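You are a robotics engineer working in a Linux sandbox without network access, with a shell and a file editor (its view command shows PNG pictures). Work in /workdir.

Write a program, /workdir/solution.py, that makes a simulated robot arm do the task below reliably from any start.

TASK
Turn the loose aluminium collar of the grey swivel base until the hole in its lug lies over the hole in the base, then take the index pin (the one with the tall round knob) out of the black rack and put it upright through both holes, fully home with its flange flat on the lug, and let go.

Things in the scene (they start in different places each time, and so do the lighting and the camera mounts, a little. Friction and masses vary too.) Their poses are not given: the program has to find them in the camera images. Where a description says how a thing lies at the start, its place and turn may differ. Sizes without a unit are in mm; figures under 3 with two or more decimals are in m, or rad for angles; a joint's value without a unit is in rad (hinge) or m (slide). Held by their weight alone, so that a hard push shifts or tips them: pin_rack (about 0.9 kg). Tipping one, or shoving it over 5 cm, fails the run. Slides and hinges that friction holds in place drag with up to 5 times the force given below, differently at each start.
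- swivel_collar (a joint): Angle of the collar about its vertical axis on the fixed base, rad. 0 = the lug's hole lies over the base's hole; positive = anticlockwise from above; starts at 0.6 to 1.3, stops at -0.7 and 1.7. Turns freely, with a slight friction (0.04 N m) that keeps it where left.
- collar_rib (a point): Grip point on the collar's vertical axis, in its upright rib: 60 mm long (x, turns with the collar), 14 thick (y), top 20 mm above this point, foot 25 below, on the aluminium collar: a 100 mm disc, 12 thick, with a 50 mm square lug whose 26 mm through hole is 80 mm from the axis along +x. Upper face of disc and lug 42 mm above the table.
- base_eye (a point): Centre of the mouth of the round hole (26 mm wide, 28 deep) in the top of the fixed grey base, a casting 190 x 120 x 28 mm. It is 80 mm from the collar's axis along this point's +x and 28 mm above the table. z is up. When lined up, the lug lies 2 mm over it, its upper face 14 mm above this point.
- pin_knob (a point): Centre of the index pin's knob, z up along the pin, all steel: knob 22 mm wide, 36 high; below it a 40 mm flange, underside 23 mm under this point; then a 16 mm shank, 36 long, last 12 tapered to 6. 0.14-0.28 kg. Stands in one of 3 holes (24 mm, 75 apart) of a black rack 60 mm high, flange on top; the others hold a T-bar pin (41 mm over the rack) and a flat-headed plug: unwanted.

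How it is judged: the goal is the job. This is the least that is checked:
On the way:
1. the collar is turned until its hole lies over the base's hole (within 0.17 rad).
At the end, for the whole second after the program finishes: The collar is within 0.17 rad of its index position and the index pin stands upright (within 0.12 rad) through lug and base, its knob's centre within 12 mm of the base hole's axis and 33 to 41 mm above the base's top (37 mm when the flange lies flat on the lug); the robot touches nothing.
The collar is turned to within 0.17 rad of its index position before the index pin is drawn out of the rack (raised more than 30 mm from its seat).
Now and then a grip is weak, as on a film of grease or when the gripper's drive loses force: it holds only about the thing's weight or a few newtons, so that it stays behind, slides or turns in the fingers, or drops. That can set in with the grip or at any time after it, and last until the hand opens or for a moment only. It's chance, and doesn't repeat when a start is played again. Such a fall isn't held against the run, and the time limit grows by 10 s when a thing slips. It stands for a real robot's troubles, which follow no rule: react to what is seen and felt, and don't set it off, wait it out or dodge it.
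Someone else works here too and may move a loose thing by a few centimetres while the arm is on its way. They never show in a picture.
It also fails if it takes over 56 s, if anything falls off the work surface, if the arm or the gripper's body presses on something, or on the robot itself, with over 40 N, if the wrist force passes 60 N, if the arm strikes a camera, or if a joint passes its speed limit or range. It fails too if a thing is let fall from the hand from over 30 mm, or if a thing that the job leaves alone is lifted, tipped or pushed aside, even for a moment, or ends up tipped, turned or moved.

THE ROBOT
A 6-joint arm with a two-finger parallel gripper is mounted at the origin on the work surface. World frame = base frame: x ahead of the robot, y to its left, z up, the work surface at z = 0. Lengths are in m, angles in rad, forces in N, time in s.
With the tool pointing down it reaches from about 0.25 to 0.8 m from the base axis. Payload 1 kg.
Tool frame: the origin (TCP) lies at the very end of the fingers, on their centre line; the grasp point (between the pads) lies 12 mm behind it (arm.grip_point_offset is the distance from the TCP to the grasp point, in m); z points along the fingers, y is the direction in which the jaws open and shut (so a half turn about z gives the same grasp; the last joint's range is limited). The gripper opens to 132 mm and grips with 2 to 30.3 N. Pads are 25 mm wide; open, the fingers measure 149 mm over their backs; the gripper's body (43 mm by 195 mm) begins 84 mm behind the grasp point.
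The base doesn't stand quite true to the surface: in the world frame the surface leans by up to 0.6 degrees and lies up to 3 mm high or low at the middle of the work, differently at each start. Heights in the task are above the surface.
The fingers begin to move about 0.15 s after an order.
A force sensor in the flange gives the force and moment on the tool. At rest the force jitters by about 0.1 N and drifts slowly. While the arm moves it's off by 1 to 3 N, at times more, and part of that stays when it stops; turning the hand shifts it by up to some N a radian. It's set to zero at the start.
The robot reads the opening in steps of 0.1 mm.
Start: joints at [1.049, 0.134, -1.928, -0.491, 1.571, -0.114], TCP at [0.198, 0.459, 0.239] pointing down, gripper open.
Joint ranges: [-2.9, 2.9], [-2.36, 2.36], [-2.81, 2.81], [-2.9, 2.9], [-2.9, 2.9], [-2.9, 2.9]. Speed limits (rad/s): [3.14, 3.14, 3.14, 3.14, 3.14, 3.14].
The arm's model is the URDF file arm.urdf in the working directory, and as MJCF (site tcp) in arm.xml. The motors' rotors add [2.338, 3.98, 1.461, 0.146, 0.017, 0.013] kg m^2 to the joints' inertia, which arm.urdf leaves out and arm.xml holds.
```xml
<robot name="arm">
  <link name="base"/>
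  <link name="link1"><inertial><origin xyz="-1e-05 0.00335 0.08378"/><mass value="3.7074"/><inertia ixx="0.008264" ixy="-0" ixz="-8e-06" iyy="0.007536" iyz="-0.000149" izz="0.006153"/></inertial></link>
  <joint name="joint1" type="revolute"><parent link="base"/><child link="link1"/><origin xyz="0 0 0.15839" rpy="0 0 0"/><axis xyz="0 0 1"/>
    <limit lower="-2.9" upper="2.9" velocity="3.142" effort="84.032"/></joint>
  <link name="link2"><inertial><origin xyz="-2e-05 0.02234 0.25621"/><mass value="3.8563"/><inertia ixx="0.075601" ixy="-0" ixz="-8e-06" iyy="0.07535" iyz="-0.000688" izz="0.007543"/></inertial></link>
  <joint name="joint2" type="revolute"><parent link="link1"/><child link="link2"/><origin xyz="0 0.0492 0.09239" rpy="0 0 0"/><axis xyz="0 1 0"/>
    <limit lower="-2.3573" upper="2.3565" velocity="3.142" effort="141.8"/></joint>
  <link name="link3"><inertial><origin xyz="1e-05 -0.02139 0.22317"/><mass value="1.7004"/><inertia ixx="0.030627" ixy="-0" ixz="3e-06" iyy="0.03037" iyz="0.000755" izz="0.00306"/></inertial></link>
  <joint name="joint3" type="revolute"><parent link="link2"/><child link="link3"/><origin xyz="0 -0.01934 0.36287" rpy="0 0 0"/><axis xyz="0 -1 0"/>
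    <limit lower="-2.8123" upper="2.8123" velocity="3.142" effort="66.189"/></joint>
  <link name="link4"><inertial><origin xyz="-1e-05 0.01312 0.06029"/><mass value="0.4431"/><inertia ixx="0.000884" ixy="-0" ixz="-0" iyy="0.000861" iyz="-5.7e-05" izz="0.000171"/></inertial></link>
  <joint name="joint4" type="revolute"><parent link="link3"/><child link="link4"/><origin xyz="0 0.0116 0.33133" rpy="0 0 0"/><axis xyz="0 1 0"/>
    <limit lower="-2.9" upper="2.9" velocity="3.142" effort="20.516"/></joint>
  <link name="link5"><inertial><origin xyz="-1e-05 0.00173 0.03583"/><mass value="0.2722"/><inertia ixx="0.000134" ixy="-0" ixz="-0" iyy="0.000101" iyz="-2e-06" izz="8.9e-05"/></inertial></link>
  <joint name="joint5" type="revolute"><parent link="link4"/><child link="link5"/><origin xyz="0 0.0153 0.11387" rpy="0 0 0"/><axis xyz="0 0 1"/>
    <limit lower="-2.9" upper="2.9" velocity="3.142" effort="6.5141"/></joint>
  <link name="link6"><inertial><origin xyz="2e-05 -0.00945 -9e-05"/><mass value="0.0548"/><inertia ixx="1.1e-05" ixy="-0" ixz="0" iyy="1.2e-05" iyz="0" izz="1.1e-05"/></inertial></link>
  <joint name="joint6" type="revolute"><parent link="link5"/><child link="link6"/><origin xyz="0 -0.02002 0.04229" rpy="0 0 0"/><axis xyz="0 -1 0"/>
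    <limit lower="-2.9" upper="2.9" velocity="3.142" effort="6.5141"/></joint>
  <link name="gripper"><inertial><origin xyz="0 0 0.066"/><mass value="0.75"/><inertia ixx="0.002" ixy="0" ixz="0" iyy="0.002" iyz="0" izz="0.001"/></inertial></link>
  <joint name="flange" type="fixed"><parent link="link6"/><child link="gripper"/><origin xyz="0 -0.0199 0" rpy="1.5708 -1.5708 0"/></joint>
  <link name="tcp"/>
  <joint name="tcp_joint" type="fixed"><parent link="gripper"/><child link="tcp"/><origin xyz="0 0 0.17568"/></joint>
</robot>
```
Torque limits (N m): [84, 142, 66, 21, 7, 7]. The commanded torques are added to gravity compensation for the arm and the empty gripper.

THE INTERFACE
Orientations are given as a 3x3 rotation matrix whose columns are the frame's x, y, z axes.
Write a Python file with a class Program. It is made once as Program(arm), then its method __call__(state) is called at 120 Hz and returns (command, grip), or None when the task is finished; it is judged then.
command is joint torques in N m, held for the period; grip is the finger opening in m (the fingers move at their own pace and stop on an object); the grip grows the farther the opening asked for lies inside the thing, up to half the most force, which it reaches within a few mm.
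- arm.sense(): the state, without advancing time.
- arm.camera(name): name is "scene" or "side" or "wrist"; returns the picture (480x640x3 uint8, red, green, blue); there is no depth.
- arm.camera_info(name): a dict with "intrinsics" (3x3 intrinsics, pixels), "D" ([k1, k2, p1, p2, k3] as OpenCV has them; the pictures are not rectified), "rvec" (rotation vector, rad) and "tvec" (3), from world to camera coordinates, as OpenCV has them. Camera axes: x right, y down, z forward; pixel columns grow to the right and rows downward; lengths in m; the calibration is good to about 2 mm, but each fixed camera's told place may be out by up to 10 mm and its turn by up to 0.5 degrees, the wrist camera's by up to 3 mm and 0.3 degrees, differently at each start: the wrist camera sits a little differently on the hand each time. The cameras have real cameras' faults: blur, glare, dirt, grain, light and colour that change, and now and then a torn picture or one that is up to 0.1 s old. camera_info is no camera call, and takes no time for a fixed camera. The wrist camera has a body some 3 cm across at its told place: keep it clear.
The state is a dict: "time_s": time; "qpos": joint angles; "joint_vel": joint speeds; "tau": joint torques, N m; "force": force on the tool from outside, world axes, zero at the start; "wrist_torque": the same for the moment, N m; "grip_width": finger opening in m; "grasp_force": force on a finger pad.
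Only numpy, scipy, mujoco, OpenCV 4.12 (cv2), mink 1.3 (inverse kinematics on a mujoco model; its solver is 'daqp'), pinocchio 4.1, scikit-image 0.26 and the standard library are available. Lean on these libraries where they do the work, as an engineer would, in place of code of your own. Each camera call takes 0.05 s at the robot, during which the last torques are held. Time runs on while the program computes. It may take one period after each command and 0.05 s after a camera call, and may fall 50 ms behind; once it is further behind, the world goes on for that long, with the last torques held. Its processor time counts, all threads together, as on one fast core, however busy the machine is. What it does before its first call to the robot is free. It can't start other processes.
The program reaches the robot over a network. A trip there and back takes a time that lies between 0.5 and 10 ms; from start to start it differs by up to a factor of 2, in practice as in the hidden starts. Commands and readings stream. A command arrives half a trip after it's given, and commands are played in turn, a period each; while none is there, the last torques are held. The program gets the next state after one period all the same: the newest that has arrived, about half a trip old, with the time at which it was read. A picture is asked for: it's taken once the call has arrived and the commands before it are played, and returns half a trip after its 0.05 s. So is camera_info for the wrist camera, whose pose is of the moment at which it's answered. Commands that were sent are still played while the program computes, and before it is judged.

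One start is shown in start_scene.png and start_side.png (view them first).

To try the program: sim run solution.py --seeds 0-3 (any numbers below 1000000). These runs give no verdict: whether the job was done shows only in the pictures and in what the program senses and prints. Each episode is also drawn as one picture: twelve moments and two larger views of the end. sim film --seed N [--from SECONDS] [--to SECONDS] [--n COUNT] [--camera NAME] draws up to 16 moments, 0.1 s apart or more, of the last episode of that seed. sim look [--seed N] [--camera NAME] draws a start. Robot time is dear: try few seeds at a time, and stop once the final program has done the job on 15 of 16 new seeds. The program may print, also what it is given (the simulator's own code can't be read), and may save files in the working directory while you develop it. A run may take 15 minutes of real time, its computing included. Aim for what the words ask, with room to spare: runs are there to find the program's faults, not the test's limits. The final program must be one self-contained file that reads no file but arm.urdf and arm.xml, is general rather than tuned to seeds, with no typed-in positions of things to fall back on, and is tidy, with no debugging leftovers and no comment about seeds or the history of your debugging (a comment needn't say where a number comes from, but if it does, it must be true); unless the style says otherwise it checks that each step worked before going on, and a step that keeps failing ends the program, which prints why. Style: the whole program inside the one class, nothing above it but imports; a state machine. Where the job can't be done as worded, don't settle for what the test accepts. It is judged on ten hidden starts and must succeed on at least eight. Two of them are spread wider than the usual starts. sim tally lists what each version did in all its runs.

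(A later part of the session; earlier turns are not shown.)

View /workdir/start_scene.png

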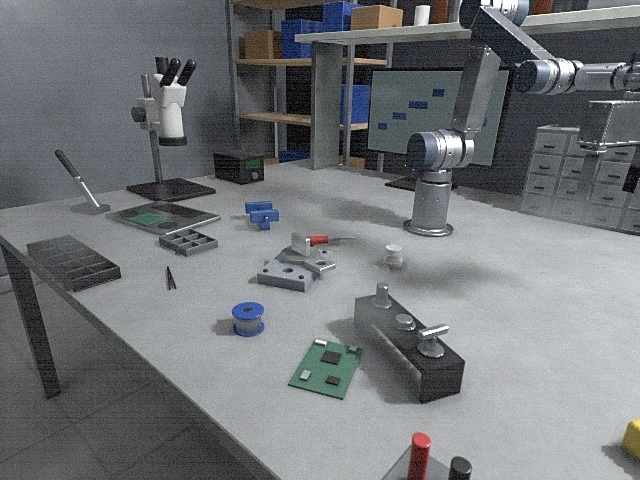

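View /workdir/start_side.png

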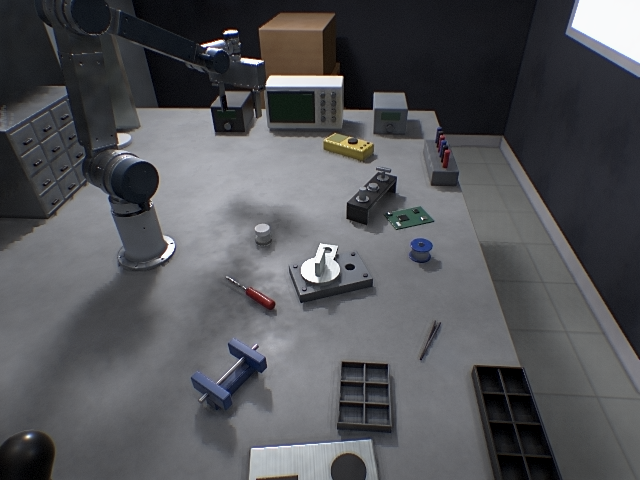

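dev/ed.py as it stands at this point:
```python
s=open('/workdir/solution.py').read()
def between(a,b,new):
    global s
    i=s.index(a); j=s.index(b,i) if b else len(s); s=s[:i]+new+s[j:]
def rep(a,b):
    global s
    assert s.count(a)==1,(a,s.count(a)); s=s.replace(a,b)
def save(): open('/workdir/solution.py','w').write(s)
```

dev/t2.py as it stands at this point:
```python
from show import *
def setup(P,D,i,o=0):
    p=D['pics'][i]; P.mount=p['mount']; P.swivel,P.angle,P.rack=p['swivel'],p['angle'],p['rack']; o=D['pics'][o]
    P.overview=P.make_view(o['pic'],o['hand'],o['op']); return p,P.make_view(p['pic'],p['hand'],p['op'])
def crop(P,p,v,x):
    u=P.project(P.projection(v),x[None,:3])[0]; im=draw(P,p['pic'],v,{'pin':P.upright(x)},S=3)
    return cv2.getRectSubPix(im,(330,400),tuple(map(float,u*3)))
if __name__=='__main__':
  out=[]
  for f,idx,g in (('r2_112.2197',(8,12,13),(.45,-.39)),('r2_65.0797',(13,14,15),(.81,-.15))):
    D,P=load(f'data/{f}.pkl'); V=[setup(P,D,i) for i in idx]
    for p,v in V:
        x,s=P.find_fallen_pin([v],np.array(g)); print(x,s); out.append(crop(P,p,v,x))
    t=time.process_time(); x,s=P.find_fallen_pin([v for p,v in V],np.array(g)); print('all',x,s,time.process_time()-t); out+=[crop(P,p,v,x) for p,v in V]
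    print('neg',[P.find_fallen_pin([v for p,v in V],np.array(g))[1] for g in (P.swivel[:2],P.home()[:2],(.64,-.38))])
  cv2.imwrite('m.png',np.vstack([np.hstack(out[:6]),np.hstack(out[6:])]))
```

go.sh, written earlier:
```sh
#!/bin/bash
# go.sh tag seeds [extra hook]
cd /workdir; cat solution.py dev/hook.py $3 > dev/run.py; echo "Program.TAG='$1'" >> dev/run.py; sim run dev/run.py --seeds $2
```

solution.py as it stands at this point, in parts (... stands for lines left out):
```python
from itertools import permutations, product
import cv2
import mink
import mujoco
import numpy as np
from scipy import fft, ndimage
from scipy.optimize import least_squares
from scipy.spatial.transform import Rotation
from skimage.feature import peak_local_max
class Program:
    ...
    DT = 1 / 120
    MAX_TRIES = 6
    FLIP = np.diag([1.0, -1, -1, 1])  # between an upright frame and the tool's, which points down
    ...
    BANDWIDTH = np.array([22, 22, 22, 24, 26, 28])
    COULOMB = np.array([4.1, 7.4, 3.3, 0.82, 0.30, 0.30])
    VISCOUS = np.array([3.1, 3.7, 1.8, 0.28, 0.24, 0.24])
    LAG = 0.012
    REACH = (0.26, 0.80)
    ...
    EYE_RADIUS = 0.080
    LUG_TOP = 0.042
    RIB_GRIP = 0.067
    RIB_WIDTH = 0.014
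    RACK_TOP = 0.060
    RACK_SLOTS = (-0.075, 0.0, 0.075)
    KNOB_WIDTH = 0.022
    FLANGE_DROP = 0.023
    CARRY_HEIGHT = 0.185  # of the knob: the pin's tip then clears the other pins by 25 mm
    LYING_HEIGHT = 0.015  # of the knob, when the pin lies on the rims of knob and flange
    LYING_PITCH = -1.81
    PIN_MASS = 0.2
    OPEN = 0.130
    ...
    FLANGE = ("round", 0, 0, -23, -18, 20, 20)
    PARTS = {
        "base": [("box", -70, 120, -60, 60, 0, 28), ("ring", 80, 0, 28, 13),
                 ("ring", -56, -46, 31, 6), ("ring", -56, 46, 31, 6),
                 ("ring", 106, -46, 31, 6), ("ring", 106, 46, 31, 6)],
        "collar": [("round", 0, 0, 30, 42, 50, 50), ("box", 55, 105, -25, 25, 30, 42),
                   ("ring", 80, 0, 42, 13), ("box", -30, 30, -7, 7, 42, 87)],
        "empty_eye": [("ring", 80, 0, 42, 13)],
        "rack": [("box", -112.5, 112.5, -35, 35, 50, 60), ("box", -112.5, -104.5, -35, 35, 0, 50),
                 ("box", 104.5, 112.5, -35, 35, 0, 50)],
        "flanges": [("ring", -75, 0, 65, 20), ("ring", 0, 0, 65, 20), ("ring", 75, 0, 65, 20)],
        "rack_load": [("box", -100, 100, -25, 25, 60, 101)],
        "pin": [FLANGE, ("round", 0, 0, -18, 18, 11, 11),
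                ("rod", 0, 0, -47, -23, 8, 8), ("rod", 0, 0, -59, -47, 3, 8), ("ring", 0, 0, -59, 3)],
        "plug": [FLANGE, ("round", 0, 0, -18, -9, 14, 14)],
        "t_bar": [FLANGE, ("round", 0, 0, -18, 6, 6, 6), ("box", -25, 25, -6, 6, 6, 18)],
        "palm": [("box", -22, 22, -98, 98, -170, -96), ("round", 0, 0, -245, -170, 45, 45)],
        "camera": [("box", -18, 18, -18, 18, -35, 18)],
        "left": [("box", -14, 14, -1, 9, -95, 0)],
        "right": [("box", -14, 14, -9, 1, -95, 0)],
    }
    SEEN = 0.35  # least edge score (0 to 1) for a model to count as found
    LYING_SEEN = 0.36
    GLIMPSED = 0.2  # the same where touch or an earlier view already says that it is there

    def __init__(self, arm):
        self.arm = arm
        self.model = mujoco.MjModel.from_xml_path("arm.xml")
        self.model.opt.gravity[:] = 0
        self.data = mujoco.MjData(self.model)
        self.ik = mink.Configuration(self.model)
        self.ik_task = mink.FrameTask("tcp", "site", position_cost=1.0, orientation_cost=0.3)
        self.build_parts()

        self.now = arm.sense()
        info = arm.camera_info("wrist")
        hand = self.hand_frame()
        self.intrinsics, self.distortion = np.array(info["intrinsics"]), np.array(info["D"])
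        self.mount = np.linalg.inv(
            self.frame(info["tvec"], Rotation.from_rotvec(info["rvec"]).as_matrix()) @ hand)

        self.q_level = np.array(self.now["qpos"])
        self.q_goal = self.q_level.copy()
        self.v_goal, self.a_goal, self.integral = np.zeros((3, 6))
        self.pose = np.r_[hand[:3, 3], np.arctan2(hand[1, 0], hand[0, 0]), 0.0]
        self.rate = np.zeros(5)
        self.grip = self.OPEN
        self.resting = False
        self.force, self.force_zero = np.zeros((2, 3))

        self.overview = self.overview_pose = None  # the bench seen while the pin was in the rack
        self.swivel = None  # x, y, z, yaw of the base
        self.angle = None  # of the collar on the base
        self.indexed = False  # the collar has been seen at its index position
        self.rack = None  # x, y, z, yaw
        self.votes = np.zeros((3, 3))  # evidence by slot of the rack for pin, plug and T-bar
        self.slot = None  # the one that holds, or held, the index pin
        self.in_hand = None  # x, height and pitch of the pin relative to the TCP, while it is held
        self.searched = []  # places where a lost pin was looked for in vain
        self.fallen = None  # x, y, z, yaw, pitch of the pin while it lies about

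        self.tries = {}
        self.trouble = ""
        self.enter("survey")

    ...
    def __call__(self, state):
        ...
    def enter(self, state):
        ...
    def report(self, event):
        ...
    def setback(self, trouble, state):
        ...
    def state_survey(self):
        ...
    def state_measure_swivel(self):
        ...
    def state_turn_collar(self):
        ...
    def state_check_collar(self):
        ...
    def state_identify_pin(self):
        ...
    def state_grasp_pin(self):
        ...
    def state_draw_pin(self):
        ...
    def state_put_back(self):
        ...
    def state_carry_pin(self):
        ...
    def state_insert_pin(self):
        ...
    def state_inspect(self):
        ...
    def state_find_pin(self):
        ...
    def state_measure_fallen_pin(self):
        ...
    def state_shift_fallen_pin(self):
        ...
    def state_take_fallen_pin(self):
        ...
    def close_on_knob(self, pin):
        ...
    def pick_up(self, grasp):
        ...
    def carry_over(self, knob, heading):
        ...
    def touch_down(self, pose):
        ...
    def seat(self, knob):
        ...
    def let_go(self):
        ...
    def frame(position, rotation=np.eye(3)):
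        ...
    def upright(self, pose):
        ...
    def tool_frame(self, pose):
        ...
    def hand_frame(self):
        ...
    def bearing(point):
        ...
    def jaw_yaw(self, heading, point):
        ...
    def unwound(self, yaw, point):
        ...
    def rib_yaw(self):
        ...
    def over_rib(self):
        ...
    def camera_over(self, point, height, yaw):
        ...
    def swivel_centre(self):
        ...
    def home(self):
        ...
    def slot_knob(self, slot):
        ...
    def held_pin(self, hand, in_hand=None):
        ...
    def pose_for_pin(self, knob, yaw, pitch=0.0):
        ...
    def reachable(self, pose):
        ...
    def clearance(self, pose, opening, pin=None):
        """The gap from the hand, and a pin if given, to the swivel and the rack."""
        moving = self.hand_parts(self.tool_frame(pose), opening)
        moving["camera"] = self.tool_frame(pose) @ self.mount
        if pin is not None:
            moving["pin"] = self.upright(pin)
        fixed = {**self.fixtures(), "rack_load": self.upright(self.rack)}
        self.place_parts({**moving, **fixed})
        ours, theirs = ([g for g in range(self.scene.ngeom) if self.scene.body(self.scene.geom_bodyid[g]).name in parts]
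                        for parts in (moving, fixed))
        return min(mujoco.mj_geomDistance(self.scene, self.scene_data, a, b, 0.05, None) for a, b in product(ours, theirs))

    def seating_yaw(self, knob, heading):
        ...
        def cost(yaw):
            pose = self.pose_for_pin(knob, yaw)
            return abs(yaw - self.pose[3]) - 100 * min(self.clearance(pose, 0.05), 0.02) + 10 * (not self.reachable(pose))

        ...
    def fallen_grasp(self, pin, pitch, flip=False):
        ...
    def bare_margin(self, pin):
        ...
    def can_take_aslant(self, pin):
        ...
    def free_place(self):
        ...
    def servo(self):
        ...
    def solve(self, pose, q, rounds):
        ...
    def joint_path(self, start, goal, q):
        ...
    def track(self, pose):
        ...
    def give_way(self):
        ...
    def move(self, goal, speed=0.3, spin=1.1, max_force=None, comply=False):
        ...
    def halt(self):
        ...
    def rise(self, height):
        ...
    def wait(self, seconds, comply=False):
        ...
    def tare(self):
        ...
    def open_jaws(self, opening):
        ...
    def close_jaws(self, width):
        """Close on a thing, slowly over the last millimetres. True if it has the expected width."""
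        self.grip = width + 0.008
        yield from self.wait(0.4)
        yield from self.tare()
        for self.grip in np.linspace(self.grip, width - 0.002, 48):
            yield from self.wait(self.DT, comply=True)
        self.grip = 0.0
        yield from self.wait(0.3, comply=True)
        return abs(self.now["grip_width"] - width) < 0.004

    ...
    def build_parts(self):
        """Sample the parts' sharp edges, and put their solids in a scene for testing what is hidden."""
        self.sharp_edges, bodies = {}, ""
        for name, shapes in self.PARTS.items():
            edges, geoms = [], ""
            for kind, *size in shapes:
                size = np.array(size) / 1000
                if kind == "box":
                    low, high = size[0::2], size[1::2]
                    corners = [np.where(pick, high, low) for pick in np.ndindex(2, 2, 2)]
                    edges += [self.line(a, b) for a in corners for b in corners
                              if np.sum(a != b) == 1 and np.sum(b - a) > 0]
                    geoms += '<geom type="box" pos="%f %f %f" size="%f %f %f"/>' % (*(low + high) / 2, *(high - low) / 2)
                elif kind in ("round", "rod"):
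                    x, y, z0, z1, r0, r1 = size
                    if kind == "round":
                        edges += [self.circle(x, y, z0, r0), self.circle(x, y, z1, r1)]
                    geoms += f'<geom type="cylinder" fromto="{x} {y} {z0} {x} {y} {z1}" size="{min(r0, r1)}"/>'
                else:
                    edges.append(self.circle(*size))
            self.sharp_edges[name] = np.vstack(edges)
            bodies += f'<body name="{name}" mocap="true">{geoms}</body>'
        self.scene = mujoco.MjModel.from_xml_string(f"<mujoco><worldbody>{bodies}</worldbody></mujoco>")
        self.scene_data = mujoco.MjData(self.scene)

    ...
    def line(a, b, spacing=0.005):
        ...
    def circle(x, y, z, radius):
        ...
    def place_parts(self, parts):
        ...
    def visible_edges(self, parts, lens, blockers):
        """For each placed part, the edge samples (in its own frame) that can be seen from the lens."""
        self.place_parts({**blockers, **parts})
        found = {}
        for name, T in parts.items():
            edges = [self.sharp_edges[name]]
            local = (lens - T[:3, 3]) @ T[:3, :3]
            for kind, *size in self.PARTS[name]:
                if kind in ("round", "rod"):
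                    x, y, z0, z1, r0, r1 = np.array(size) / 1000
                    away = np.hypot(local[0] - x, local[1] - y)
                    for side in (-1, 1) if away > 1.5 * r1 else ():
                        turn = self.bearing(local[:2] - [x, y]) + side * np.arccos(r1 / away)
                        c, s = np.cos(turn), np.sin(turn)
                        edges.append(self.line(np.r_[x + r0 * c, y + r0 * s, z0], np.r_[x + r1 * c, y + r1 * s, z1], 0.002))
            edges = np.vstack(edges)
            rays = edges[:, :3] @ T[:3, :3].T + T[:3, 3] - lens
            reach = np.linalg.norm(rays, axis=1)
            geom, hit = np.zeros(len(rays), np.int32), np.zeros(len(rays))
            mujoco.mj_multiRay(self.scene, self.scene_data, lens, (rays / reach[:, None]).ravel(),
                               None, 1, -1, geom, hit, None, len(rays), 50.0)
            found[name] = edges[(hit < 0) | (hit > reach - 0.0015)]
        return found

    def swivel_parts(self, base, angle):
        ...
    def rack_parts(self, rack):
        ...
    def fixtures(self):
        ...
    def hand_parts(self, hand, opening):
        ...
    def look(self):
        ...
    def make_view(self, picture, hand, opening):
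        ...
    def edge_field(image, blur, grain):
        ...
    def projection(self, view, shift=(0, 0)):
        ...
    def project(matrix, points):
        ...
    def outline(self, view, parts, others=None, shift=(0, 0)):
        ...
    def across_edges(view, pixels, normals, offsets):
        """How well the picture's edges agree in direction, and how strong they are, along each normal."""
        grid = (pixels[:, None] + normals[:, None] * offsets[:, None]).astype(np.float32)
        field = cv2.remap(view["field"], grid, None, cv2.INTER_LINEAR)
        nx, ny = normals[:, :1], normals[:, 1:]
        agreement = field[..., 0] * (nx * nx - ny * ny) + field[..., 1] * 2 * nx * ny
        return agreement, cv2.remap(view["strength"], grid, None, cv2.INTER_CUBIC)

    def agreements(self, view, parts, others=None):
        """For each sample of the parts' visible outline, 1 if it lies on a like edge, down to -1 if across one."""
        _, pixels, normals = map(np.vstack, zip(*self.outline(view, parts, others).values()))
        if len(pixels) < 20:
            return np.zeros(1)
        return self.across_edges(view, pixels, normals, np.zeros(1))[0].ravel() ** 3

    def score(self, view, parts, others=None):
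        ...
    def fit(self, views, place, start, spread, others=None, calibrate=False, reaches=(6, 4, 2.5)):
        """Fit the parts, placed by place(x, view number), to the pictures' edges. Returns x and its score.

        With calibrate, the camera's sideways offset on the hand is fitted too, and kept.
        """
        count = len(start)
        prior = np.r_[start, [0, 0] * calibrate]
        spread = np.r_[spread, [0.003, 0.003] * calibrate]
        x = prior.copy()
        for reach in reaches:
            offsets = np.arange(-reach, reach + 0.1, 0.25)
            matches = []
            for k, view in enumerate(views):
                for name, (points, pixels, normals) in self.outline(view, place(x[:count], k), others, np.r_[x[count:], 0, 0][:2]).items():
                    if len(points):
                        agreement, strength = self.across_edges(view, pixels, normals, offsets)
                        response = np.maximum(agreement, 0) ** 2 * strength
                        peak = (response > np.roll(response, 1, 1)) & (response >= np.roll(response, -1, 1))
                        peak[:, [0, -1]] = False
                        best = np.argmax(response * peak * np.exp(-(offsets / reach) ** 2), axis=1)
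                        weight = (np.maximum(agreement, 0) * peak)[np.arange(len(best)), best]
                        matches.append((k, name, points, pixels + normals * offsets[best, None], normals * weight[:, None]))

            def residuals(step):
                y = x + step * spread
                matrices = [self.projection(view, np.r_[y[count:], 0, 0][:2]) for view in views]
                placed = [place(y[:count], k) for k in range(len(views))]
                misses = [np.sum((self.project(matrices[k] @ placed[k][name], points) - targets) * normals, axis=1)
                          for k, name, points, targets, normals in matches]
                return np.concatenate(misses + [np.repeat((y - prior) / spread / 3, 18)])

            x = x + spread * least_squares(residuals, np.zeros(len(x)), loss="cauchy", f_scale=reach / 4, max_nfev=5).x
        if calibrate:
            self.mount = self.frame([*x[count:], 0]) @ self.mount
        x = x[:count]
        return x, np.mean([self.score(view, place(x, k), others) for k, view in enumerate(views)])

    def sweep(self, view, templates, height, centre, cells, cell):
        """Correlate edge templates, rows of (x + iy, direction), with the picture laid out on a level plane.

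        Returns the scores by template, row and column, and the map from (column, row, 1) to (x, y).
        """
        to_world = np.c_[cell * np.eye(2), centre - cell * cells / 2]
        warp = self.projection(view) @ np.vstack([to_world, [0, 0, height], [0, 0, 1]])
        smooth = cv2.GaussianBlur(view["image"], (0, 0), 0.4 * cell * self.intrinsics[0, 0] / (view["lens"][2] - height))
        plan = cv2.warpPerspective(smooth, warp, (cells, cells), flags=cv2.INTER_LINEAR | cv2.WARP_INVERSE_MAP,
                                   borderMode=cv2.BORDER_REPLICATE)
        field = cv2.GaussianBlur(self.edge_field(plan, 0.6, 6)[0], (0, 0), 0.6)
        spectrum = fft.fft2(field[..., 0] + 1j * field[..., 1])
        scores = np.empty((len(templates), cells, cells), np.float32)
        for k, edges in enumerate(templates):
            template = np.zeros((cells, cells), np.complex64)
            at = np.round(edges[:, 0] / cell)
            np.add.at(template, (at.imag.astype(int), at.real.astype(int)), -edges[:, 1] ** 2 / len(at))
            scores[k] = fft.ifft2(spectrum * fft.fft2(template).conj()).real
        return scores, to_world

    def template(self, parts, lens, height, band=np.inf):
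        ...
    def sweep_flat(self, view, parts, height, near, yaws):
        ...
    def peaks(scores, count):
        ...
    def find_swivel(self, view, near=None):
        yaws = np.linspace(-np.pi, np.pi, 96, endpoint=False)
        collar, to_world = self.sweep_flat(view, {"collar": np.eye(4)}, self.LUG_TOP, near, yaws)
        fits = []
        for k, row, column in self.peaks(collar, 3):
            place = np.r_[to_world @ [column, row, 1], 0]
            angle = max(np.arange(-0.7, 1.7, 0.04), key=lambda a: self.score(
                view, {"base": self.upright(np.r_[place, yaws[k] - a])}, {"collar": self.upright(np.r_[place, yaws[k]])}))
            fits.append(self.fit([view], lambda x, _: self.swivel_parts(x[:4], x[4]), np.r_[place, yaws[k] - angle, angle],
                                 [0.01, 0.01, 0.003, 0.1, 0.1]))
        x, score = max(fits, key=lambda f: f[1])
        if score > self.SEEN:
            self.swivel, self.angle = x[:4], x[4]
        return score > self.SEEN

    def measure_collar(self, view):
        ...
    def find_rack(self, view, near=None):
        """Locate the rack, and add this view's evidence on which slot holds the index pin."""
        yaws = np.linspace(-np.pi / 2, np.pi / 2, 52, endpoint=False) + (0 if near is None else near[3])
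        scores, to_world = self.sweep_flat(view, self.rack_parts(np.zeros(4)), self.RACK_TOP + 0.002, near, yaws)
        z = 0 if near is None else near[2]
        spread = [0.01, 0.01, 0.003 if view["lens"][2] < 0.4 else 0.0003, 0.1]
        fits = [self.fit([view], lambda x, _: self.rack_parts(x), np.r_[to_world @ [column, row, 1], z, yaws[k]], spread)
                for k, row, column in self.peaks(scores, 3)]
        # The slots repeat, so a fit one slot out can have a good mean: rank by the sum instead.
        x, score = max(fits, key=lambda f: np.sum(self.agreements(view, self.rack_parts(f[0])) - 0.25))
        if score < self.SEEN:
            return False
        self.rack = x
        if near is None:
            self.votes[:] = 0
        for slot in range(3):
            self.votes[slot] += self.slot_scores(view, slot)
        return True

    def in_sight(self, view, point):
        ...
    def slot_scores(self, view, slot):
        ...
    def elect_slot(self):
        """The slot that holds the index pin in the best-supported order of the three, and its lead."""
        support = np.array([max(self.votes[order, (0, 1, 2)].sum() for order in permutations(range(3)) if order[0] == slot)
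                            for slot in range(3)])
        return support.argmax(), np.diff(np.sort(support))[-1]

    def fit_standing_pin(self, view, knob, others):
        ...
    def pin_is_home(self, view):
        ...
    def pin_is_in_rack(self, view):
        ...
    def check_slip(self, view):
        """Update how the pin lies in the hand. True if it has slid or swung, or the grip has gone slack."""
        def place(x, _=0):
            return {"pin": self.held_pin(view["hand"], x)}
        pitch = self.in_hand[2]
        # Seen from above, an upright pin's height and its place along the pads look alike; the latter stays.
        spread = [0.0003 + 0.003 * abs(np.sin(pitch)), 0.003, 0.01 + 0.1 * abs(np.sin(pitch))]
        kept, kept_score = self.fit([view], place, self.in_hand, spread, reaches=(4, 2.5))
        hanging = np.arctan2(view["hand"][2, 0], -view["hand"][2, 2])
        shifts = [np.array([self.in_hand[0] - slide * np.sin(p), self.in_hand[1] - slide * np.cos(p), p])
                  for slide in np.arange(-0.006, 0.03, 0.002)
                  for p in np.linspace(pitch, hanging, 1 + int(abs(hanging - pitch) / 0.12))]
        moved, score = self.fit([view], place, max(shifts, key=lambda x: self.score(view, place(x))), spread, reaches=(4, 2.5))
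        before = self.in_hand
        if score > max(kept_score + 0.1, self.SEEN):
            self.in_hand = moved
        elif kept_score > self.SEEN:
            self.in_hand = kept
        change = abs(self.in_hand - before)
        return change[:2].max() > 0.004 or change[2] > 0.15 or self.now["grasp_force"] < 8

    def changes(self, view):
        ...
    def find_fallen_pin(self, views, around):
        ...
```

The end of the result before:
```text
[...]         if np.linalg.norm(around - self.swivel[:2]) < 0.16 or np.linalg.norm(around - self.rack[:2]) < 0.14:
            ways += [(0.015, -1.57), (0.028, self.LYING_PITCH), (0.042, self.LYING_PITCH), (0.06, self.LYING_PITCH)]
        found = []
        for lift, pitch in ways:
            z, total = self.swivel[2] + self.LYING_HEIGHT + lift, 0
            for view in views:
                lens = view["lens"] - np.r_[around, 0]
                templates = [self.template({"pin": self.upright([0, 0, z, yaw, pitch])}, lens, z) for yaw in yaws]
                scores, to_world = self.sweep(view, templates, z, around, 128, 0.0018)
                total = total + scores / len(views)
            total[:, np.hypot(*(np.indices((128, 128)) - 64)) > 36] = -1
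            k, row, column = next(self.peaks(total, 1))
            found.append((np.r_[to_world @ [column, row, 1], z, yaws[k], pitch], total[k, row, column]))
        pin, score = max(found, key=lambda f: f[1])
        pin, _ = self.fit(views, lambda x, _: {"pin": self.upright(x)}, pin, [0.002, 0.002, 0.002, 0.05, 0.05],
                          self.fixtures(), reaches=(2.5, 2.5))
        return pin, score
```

```bash
cd /workdir; cat > dev/edit8.py <<'E'
from ed import *
between('    SEEN = 0.35','    def __init__','''
    # Least edge scores (0 to 1) for a model to count as found
    SEEN = 0.35
    LYING_SEEN = 0.36
    GLIMPSED = 0.2  # for the steel pin against the aluminium lug

''')
rep('''        hanging = np.arctan2(view["hand"][2, 0], -view["hand"][2, 2])
''','')
rep('np.linspace(pitch, hanging, 1 + int(abs(hanging - pitch) / 0.12))]','np.linspace(pitch, -pitch, 1 + int(abs(pitch) / 0.06))]')
rep('''        moved, score = self.fit([view], place, max(shifts, key=lambda x: self.score(view, place(x))), spread, reaches=(4, 2.5))
''','''        likeliest = max(shifts, key=lambda x: self.score(view, place(x)))
        moved, score = self.fit([view], place, likeliest, spread, reaches=(4, 2.5))
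''')
rep('''        return min(mujoco.mj_geomDistance(self.scene, self.scene_data, a, b, 0.05, None) for a, b in product(ours, theirs))''','''        return min(mujoco.mj_geomDistance(self.scene, self.scene_data, a, b, 0.05, None)
                   for a, b in product(ours, theirs))''')
rep('''            return abs(yaw - self.pose[3]) - 100 * min(self.clearance(pose, 0.05), 0.02) + 10 * (not self.reachable(pose))''','''            room = min(self.clearance(pose, 0.05), 0.02)
            return abs(yaw - self.pose[3]) - 100 * room + 10 * (not self.reachable(pose))''')
rep('''                    geoms += '<geom type="box" pos="%f %f %f" size="%f %f %f"/>' % (*(low + high) / 2, *(high - low) / 2)''','''                    middle, half = (low + high) / 2, (high - low) / 2
                    geoms += '<geom type="box" pos="%f %f %f" size="%f %f %f"/>' % (*middle, *half)''')
rep('''                        edges.append(self.line(np.r_[x + r0 * c, y + r0 * s, z0], np.r_[x + r1 * c, y + r1 * s, z1], 0.002))''','''                        ends = np.array([[x + r0 * c, y + r0 * s, z0], [x + r1 * c, y + r1 * s, z1]])
                        edges.append(self.line(*ends, 0.002))''')
between('            offsets = np.arange(-reach','            def residuals','''            matches = []
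            for k, view in enumerate(views):
                outline = self.outline(view, place(x[:count], k), others, np.r_[x[count:], 0, 0][:2])
                matches += [(k, name, points, *self.nearest_edges(view, pixels, normals, reach))
                            for name, (points, pixels, normals) in outline.items() if len(points)]

''')
rep('''    def agreements(self''','''    def nearest_edges(self, view, pixels, normals, reach):
        """The best edge within reach along each normal, and the normals weighted by trust in it."""
        offsets = np.arange(-reach, reach + 0.1, 0.25)
        agreement, strength = self.across_edges(view, pixels, normals, offsets)
        response = np.maximum(agreement, 0) ** 2 * strength
        peak = (response > np.roll(response, 1, 1)) & (response >= np.roll(response, -1, 1))
        peak[:, [0, -1]] = False
        best = np.argmax(response * peak * np.exp(-(offsets / reach) ** 2), axis=1)
        weight = (np.maximum(agreement, 0) * peak)[np.arange(len(best)), best]
        return pixels + normals * offsets[best, None], normals * weight[:, None]

    def agreements(self''')
rep('''            x = x + spread * least_squares(residuals, np.zeros(len(x)), loss="cauchy", f_scale=reach / 4, max_nfev=5).x''','''            solved = least_squares(residuals, np.zeros(len(x)), loss="cauchy", f_scale=reach / 4, max_nfev=5)
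            x = x + spread * solved.x''')
rep('''        smooth = cv2.GaussianBlur(view["image"], (0, 0), 0.4 * cell * self.intrinsics[0, 0] / (view["lens"][2] - height))''','''        cell_pixels = cell * self.intrinsics[0, 0] / (view["lens"][2] - height)
        smooth = cv2.GaussianBlur(view["image"], (0, 0), 0.4 * cell_pixels)''')
between('            angle = max(np.arange(-0.7, 1.7, 0.04)','        x, score = max(fits','''            on_top = {"collar": self.upright(np.r_[place, yaws[k]])}
            angle = max(np.arange(-0.7, 1.7, 0.04),
                        key=lambda a: self.score(view, {"base": self.upright(np.r_[place, yaws[k] - a])}, on_top))
            fits.append(self.fit([view], lambda x, _: self.swivel_parts(x[:4], x[4]),
                                 np.r_[place, yaws[k] - angle, angle], [0.01, 0.01, 0.003, 0.1, 0.1]))
''')
rep('''        fits = [self.fit([view], lambda x, _: self.rack_parts(x), np.r_[to_world @ [column, row, 1], z, yaws[k]], spread)
                for k, row, column in self.peaks(scores, 3)]
''','''        starts = [np.r_[to_world @ [column, row, 1], z, yaws[k]] for k, row, column in self.peaks(scores, 3)]
        fits = [self.fit([view], lambda x, _: self.rack_parts(x), start, spread) for start in starts]
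''')
rep('''        support = np.array([max(self.votes[order, (0, 1, 2)].sum() for order in permutations(range(3)) if order[0] == slot)
                            for slot in range(3)])
''','''        support = np.reshape([self.votes[order, (0, 1, 2)].sum() for order in permutations(range(3))], (3, 2)).max(1)
''')
rep('''        for self.grip in np.linspace(self.grip, width - 0.002, 48):
''','''        for opening in np.linspace(self.grip, width - 0.002, 48):
            self.grip = opening
''')
save()
E
python3 dev/edit8.py; awk 'length>120{print FILENAME":"NR}' solution.py; cat > dev/t5.py <<'E'
from t2 import *
for f in sorted(glob.glob('data/r[2356]*')):
    D,P=load(f); ps=D['pics']; i=[i for i,p in enumerate(ps) if p['state']=='grasp_pin'][0]
    p,v=setup(P,D,i); P.find_rack(v,P.rack); slot=P.elect_slot()[0]; r=[]
    for i,p in enumerate(ps):
        if p['state']=='find_pin':
            p,v=setup(P,D,i); P.slot=slot
            if P.in_sight(v,P.slot_knob(slot)): P.find_rack(v,P.rack); r.append(P.slot_scores(v,slot).round(2))
            r.append(bool(P.pin_is_home(v)))
    print(f,r[:6])
E
OMP_NUM_THREADS=1 python3 dev/t5.py; (cat dev/drop.py; echo "Program.RANGE=(.70,.80)") > dev/drop_late.py;  dev/go.sh r8 22-24 dev/drop_late.py | grep -v -E 'survey|measure_sw|_collar |identify'
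```

```text
solution.py:779
data/r2_112.2197.pkl [False, False, False, False, False, False]
data/r2_65.0797.pkl [False, False, False, False, False, False]
data/r3_104.9998.pkl [False, array([0.07, 0.12, 0.1 ]), False]
data/r3_111.6160.pkl [True, array([0.13, 0.13, 0.12]), False]
data/r3_94.6714.pkl [False, array([0.07, 0.25, 0.13]), False]
data/r5_69.4295.pkl [True]
data/r5_72.5470.pkl [True]
data/r6_65.5865.pkl [False, array([0.15, 0.23, 0.11]), False]
data/r6_65.8311.pkl [array([0.73, 0.47, 0.51]), False]
seed 22: ran (41.11 s, 2.47 s of it while the program computed)
  peaks (forces smoothed over 0.04 s; joint_speed as a share of its limit): {'wrist_N': 4.92, 'joint_speed': 0.65}
  printed:
    [13.5] grasp_pin ang=0.006 lead=0.96 fallen=None hand=None z=0.1598 w=0.1300
    [16.8] draw_pin ang=0.006 lead=1.24 fallen=None hand=[-0.0007  0.0098 -0.    ] z=0.0695 w=0.0216
    [17.2] carry_pin ang=0.006 lead=1.24 fallen=None hand=[-0.0007  0.0096  0.0012] z=0.0875 w=0.0216
    DROP at [ 0.659  -0.0364  0.1725 -0.2631 -0.0009] 0.7016837060837089
    20.4 s, carry_pin: the pin slipped out of the fingers
    [20.4] find_pin ang=0.006 lead=1.24 fallen=None hand=None z=0.1725 w=0.0110
    [22.5] measure_fallen_pin ang=0.006 lead=1.53 fallen=[ 0.6612 -0.0433  0.0135 -1.446  -1.7725] hand=None z=0.3700 w=0.1300
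    [26.2] take_fallen_pin ang=0.006 lead=1.53 fallen=[ 0.6586 -0.0451  0.0141 -1.4536 -1.8021] hand=None z=0.1279 w=0.1300
    [30.5] carry_pin ang=0.006 lead=1.53 fallen=None hand=[-0.0036  0.0037 -0.939 ] z=0.0316 w=0.0216
    [34.8] insert_pin ang=0.006 lead=1.53 fallen=None hand=[-0.0036  0.0037 -0.939 ] z=0.1770 w=0.0216
    [37.9] inspect ang=0.006 lead=1.53 fallen=None hand=None z=0.1279 w=0.0500
    [39.8] done ang=0.006 lead=1.53 fallen=None hand=None z=0.1279 w=0.0500
    Done: the pin is home.
    t=39.8 mount [ 0.0684 -0.0029 -0.1568] sw [ 0.6029 -0.2    -0.0021  0.1256] ang 0.00639210014094083 rack [ 0.6298  0.2582 -0.003  -1.1877]
    file r8_59.9258
seed 23: ran (42.27 s, 2.21 s of it while the program computed)
  peaks (forces smoothed over 0.04 s; joint_speed as a share of its limit): {'wrist_N': 12.57, 'joint_speed': 0.65}
  printed:
    [13.1] grasp_pin ang=0.001 lead=0.98 fallen=None hand=None z=0.1600 w=0.1300
    [16.5] draw_pin ang=0.001 lead=1.11 fallen=None hand=[-0.0001  0.0097  0.0002] z=0.0762 w=0.0216
    [16.9] carry_pin ang=0.001 lead=1.11 fallen=None hand=[-0.0002  0.0087  0.0045] z=0.0942 w=0.0216
    DROP at [ 0.5214 -0.0482  0.1802  0.1307 -0.0033] 0.7416255778958062
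    20.3 s, carry_pin: the pin slipped out of the fingers
    [20.3] find_pin ang=0.001 lead=1.11 fallen=None hand=None z=0.1802 w=0.0110
    [22.2] measure_fallen_pin ang=0.001 lead=1.29 fallen=[ 0.6315 -0.0727  0.0215  2.0499 -1.7848] hand=None z=0.3700 w=0.1300
    [26.2] take_fallen_pin ang=-0.004 lead=1.29 fallen=[ 0.6317 -0.073   0.0217  2.0382 -1.7962] hand=None z=0.1365 w=0.1300
    [30.9] carry_pin ang=-0.004 lead=1.29 fallen=None hand=[-0.0047  0.0055 -0.9207] z=0.0392 w=0.0214
    [34.8] insert_pin ang=-0.004 lead=1.29 fallen=None hand=[-0.0047  0.0055 -0.9207] z=0.1817 w=0.0214
    [37.9] inspect ang=-0.004 lead=1.29 fallen=None hand=None z=0.1365 w=0.0500
    [40.9] done ang=-0.004 lead=1.29 fallen=None hand=None z=0.1365 w=0.0500
    Done: the pin is home.
    t=40.9 mount [ 0.0687 -0.0028 -0.1568] sw [ 0.4605 -0.1614  0.0065 -0.3124] ang -0.004091768146730412 rack [0.4645 0.2748 0.0038 1.4071]
    file r8_155.0128
seed 24: ran (51.67 s, 3.28 s of it while the program computed)
  peaks (forces smoothed over 0.04 s; joint_speed as a share of its limit): {'wrist_N': 12.32, 'joint_speed': 0.65}
  printed:
    [13.9] grasp_pin ang=0.011 lead=1.01 fallen=None hand=None z=0.1601 w=0.1300
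    [17.2] draw_pin ang=0.011 lead=1.20 fallen=None hand=[-0.0001  0.0101  0.0007] z=0.0766 w=0.0216
    [17.6] carry_pin ang=0.011 lead=1.20 fallen=None hand=[-0.0002  0.0099  0.0083] z=0.0946 w=0.0216
    DROP at [ 0.5331  0.0391  0.1792 -0.4521 -0.0059] 0.701618943911282
    20.2 s, carry_pin: the pin slipped out of the fingers
    [20.2] find_pin ang=0.011 lead=1.20 fallen=None hand=None z=0.1792 w=0.0110
    [22.1] measure_fallen_pin ang=0.011 lead=1.40 fallen=[ 0.5106 -0.1031  0.0556  1.6999 -1.8142] hand=None z=0.3700 w=0.1300
    [25.6] shift_fallen_pin ang=0.011 lead=1.40 fallen=[ 0.5109 -0.1061  0.0532  1.611  -1.7905] hand=None z=0.1290 w=0.1300
    [33.8] measure_fallen_pin ang=0.011 lead=1.40 fallen=[ 0.6223 -0.1262  0.0166  1.55   -1.81  ] hand=None z=0.1290 w=0.0500
    [38.2] take_fallen_pin ang=0.002 lead=1.40 fallen=[ 0.6223 -0.1242  0.0155  1.5438 -1.8245] hand=None z=0.1290 w=0.1300
    [42.6] carry_pin ang=0.002 lead=1.40 fallen=None hand=[-0.0026  0.0045 -0.9359] z=0.0331 w=0.0216
    [45.7] insert_pin ang=0.002 lead=1.40 fallen=None hand=[-0.0026  0.0045 -0.9359] z=0.1845 w=0.0216
    [48.8] inspect ang=0.002 lead=1.40 fallen=None hand=None z=0.1290 w=0.0500
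    [50.3] done ang=0.002 lead=1.40 fallen=None hand=None z=0.1290 w=0.0500
    Done: the pin is home.
    t=50.3 mount [ 0.0651  0.0004 -0.1568] sw [ 0.4299 -0.0759 -0.001   0.0054] ang 0.002067782986557762 rack [ 0.5891  0.3139  0.0042 -1.5586]
    file r8_164.2299
seed 22 drawn, picture: /workdir/pics/film_27_22.png
seed 23 drawn, picture: /workdir/pics/film_27_23.png
seed 24 drawn, picture: /workdir/pics/film_27_24.png
3 run
```

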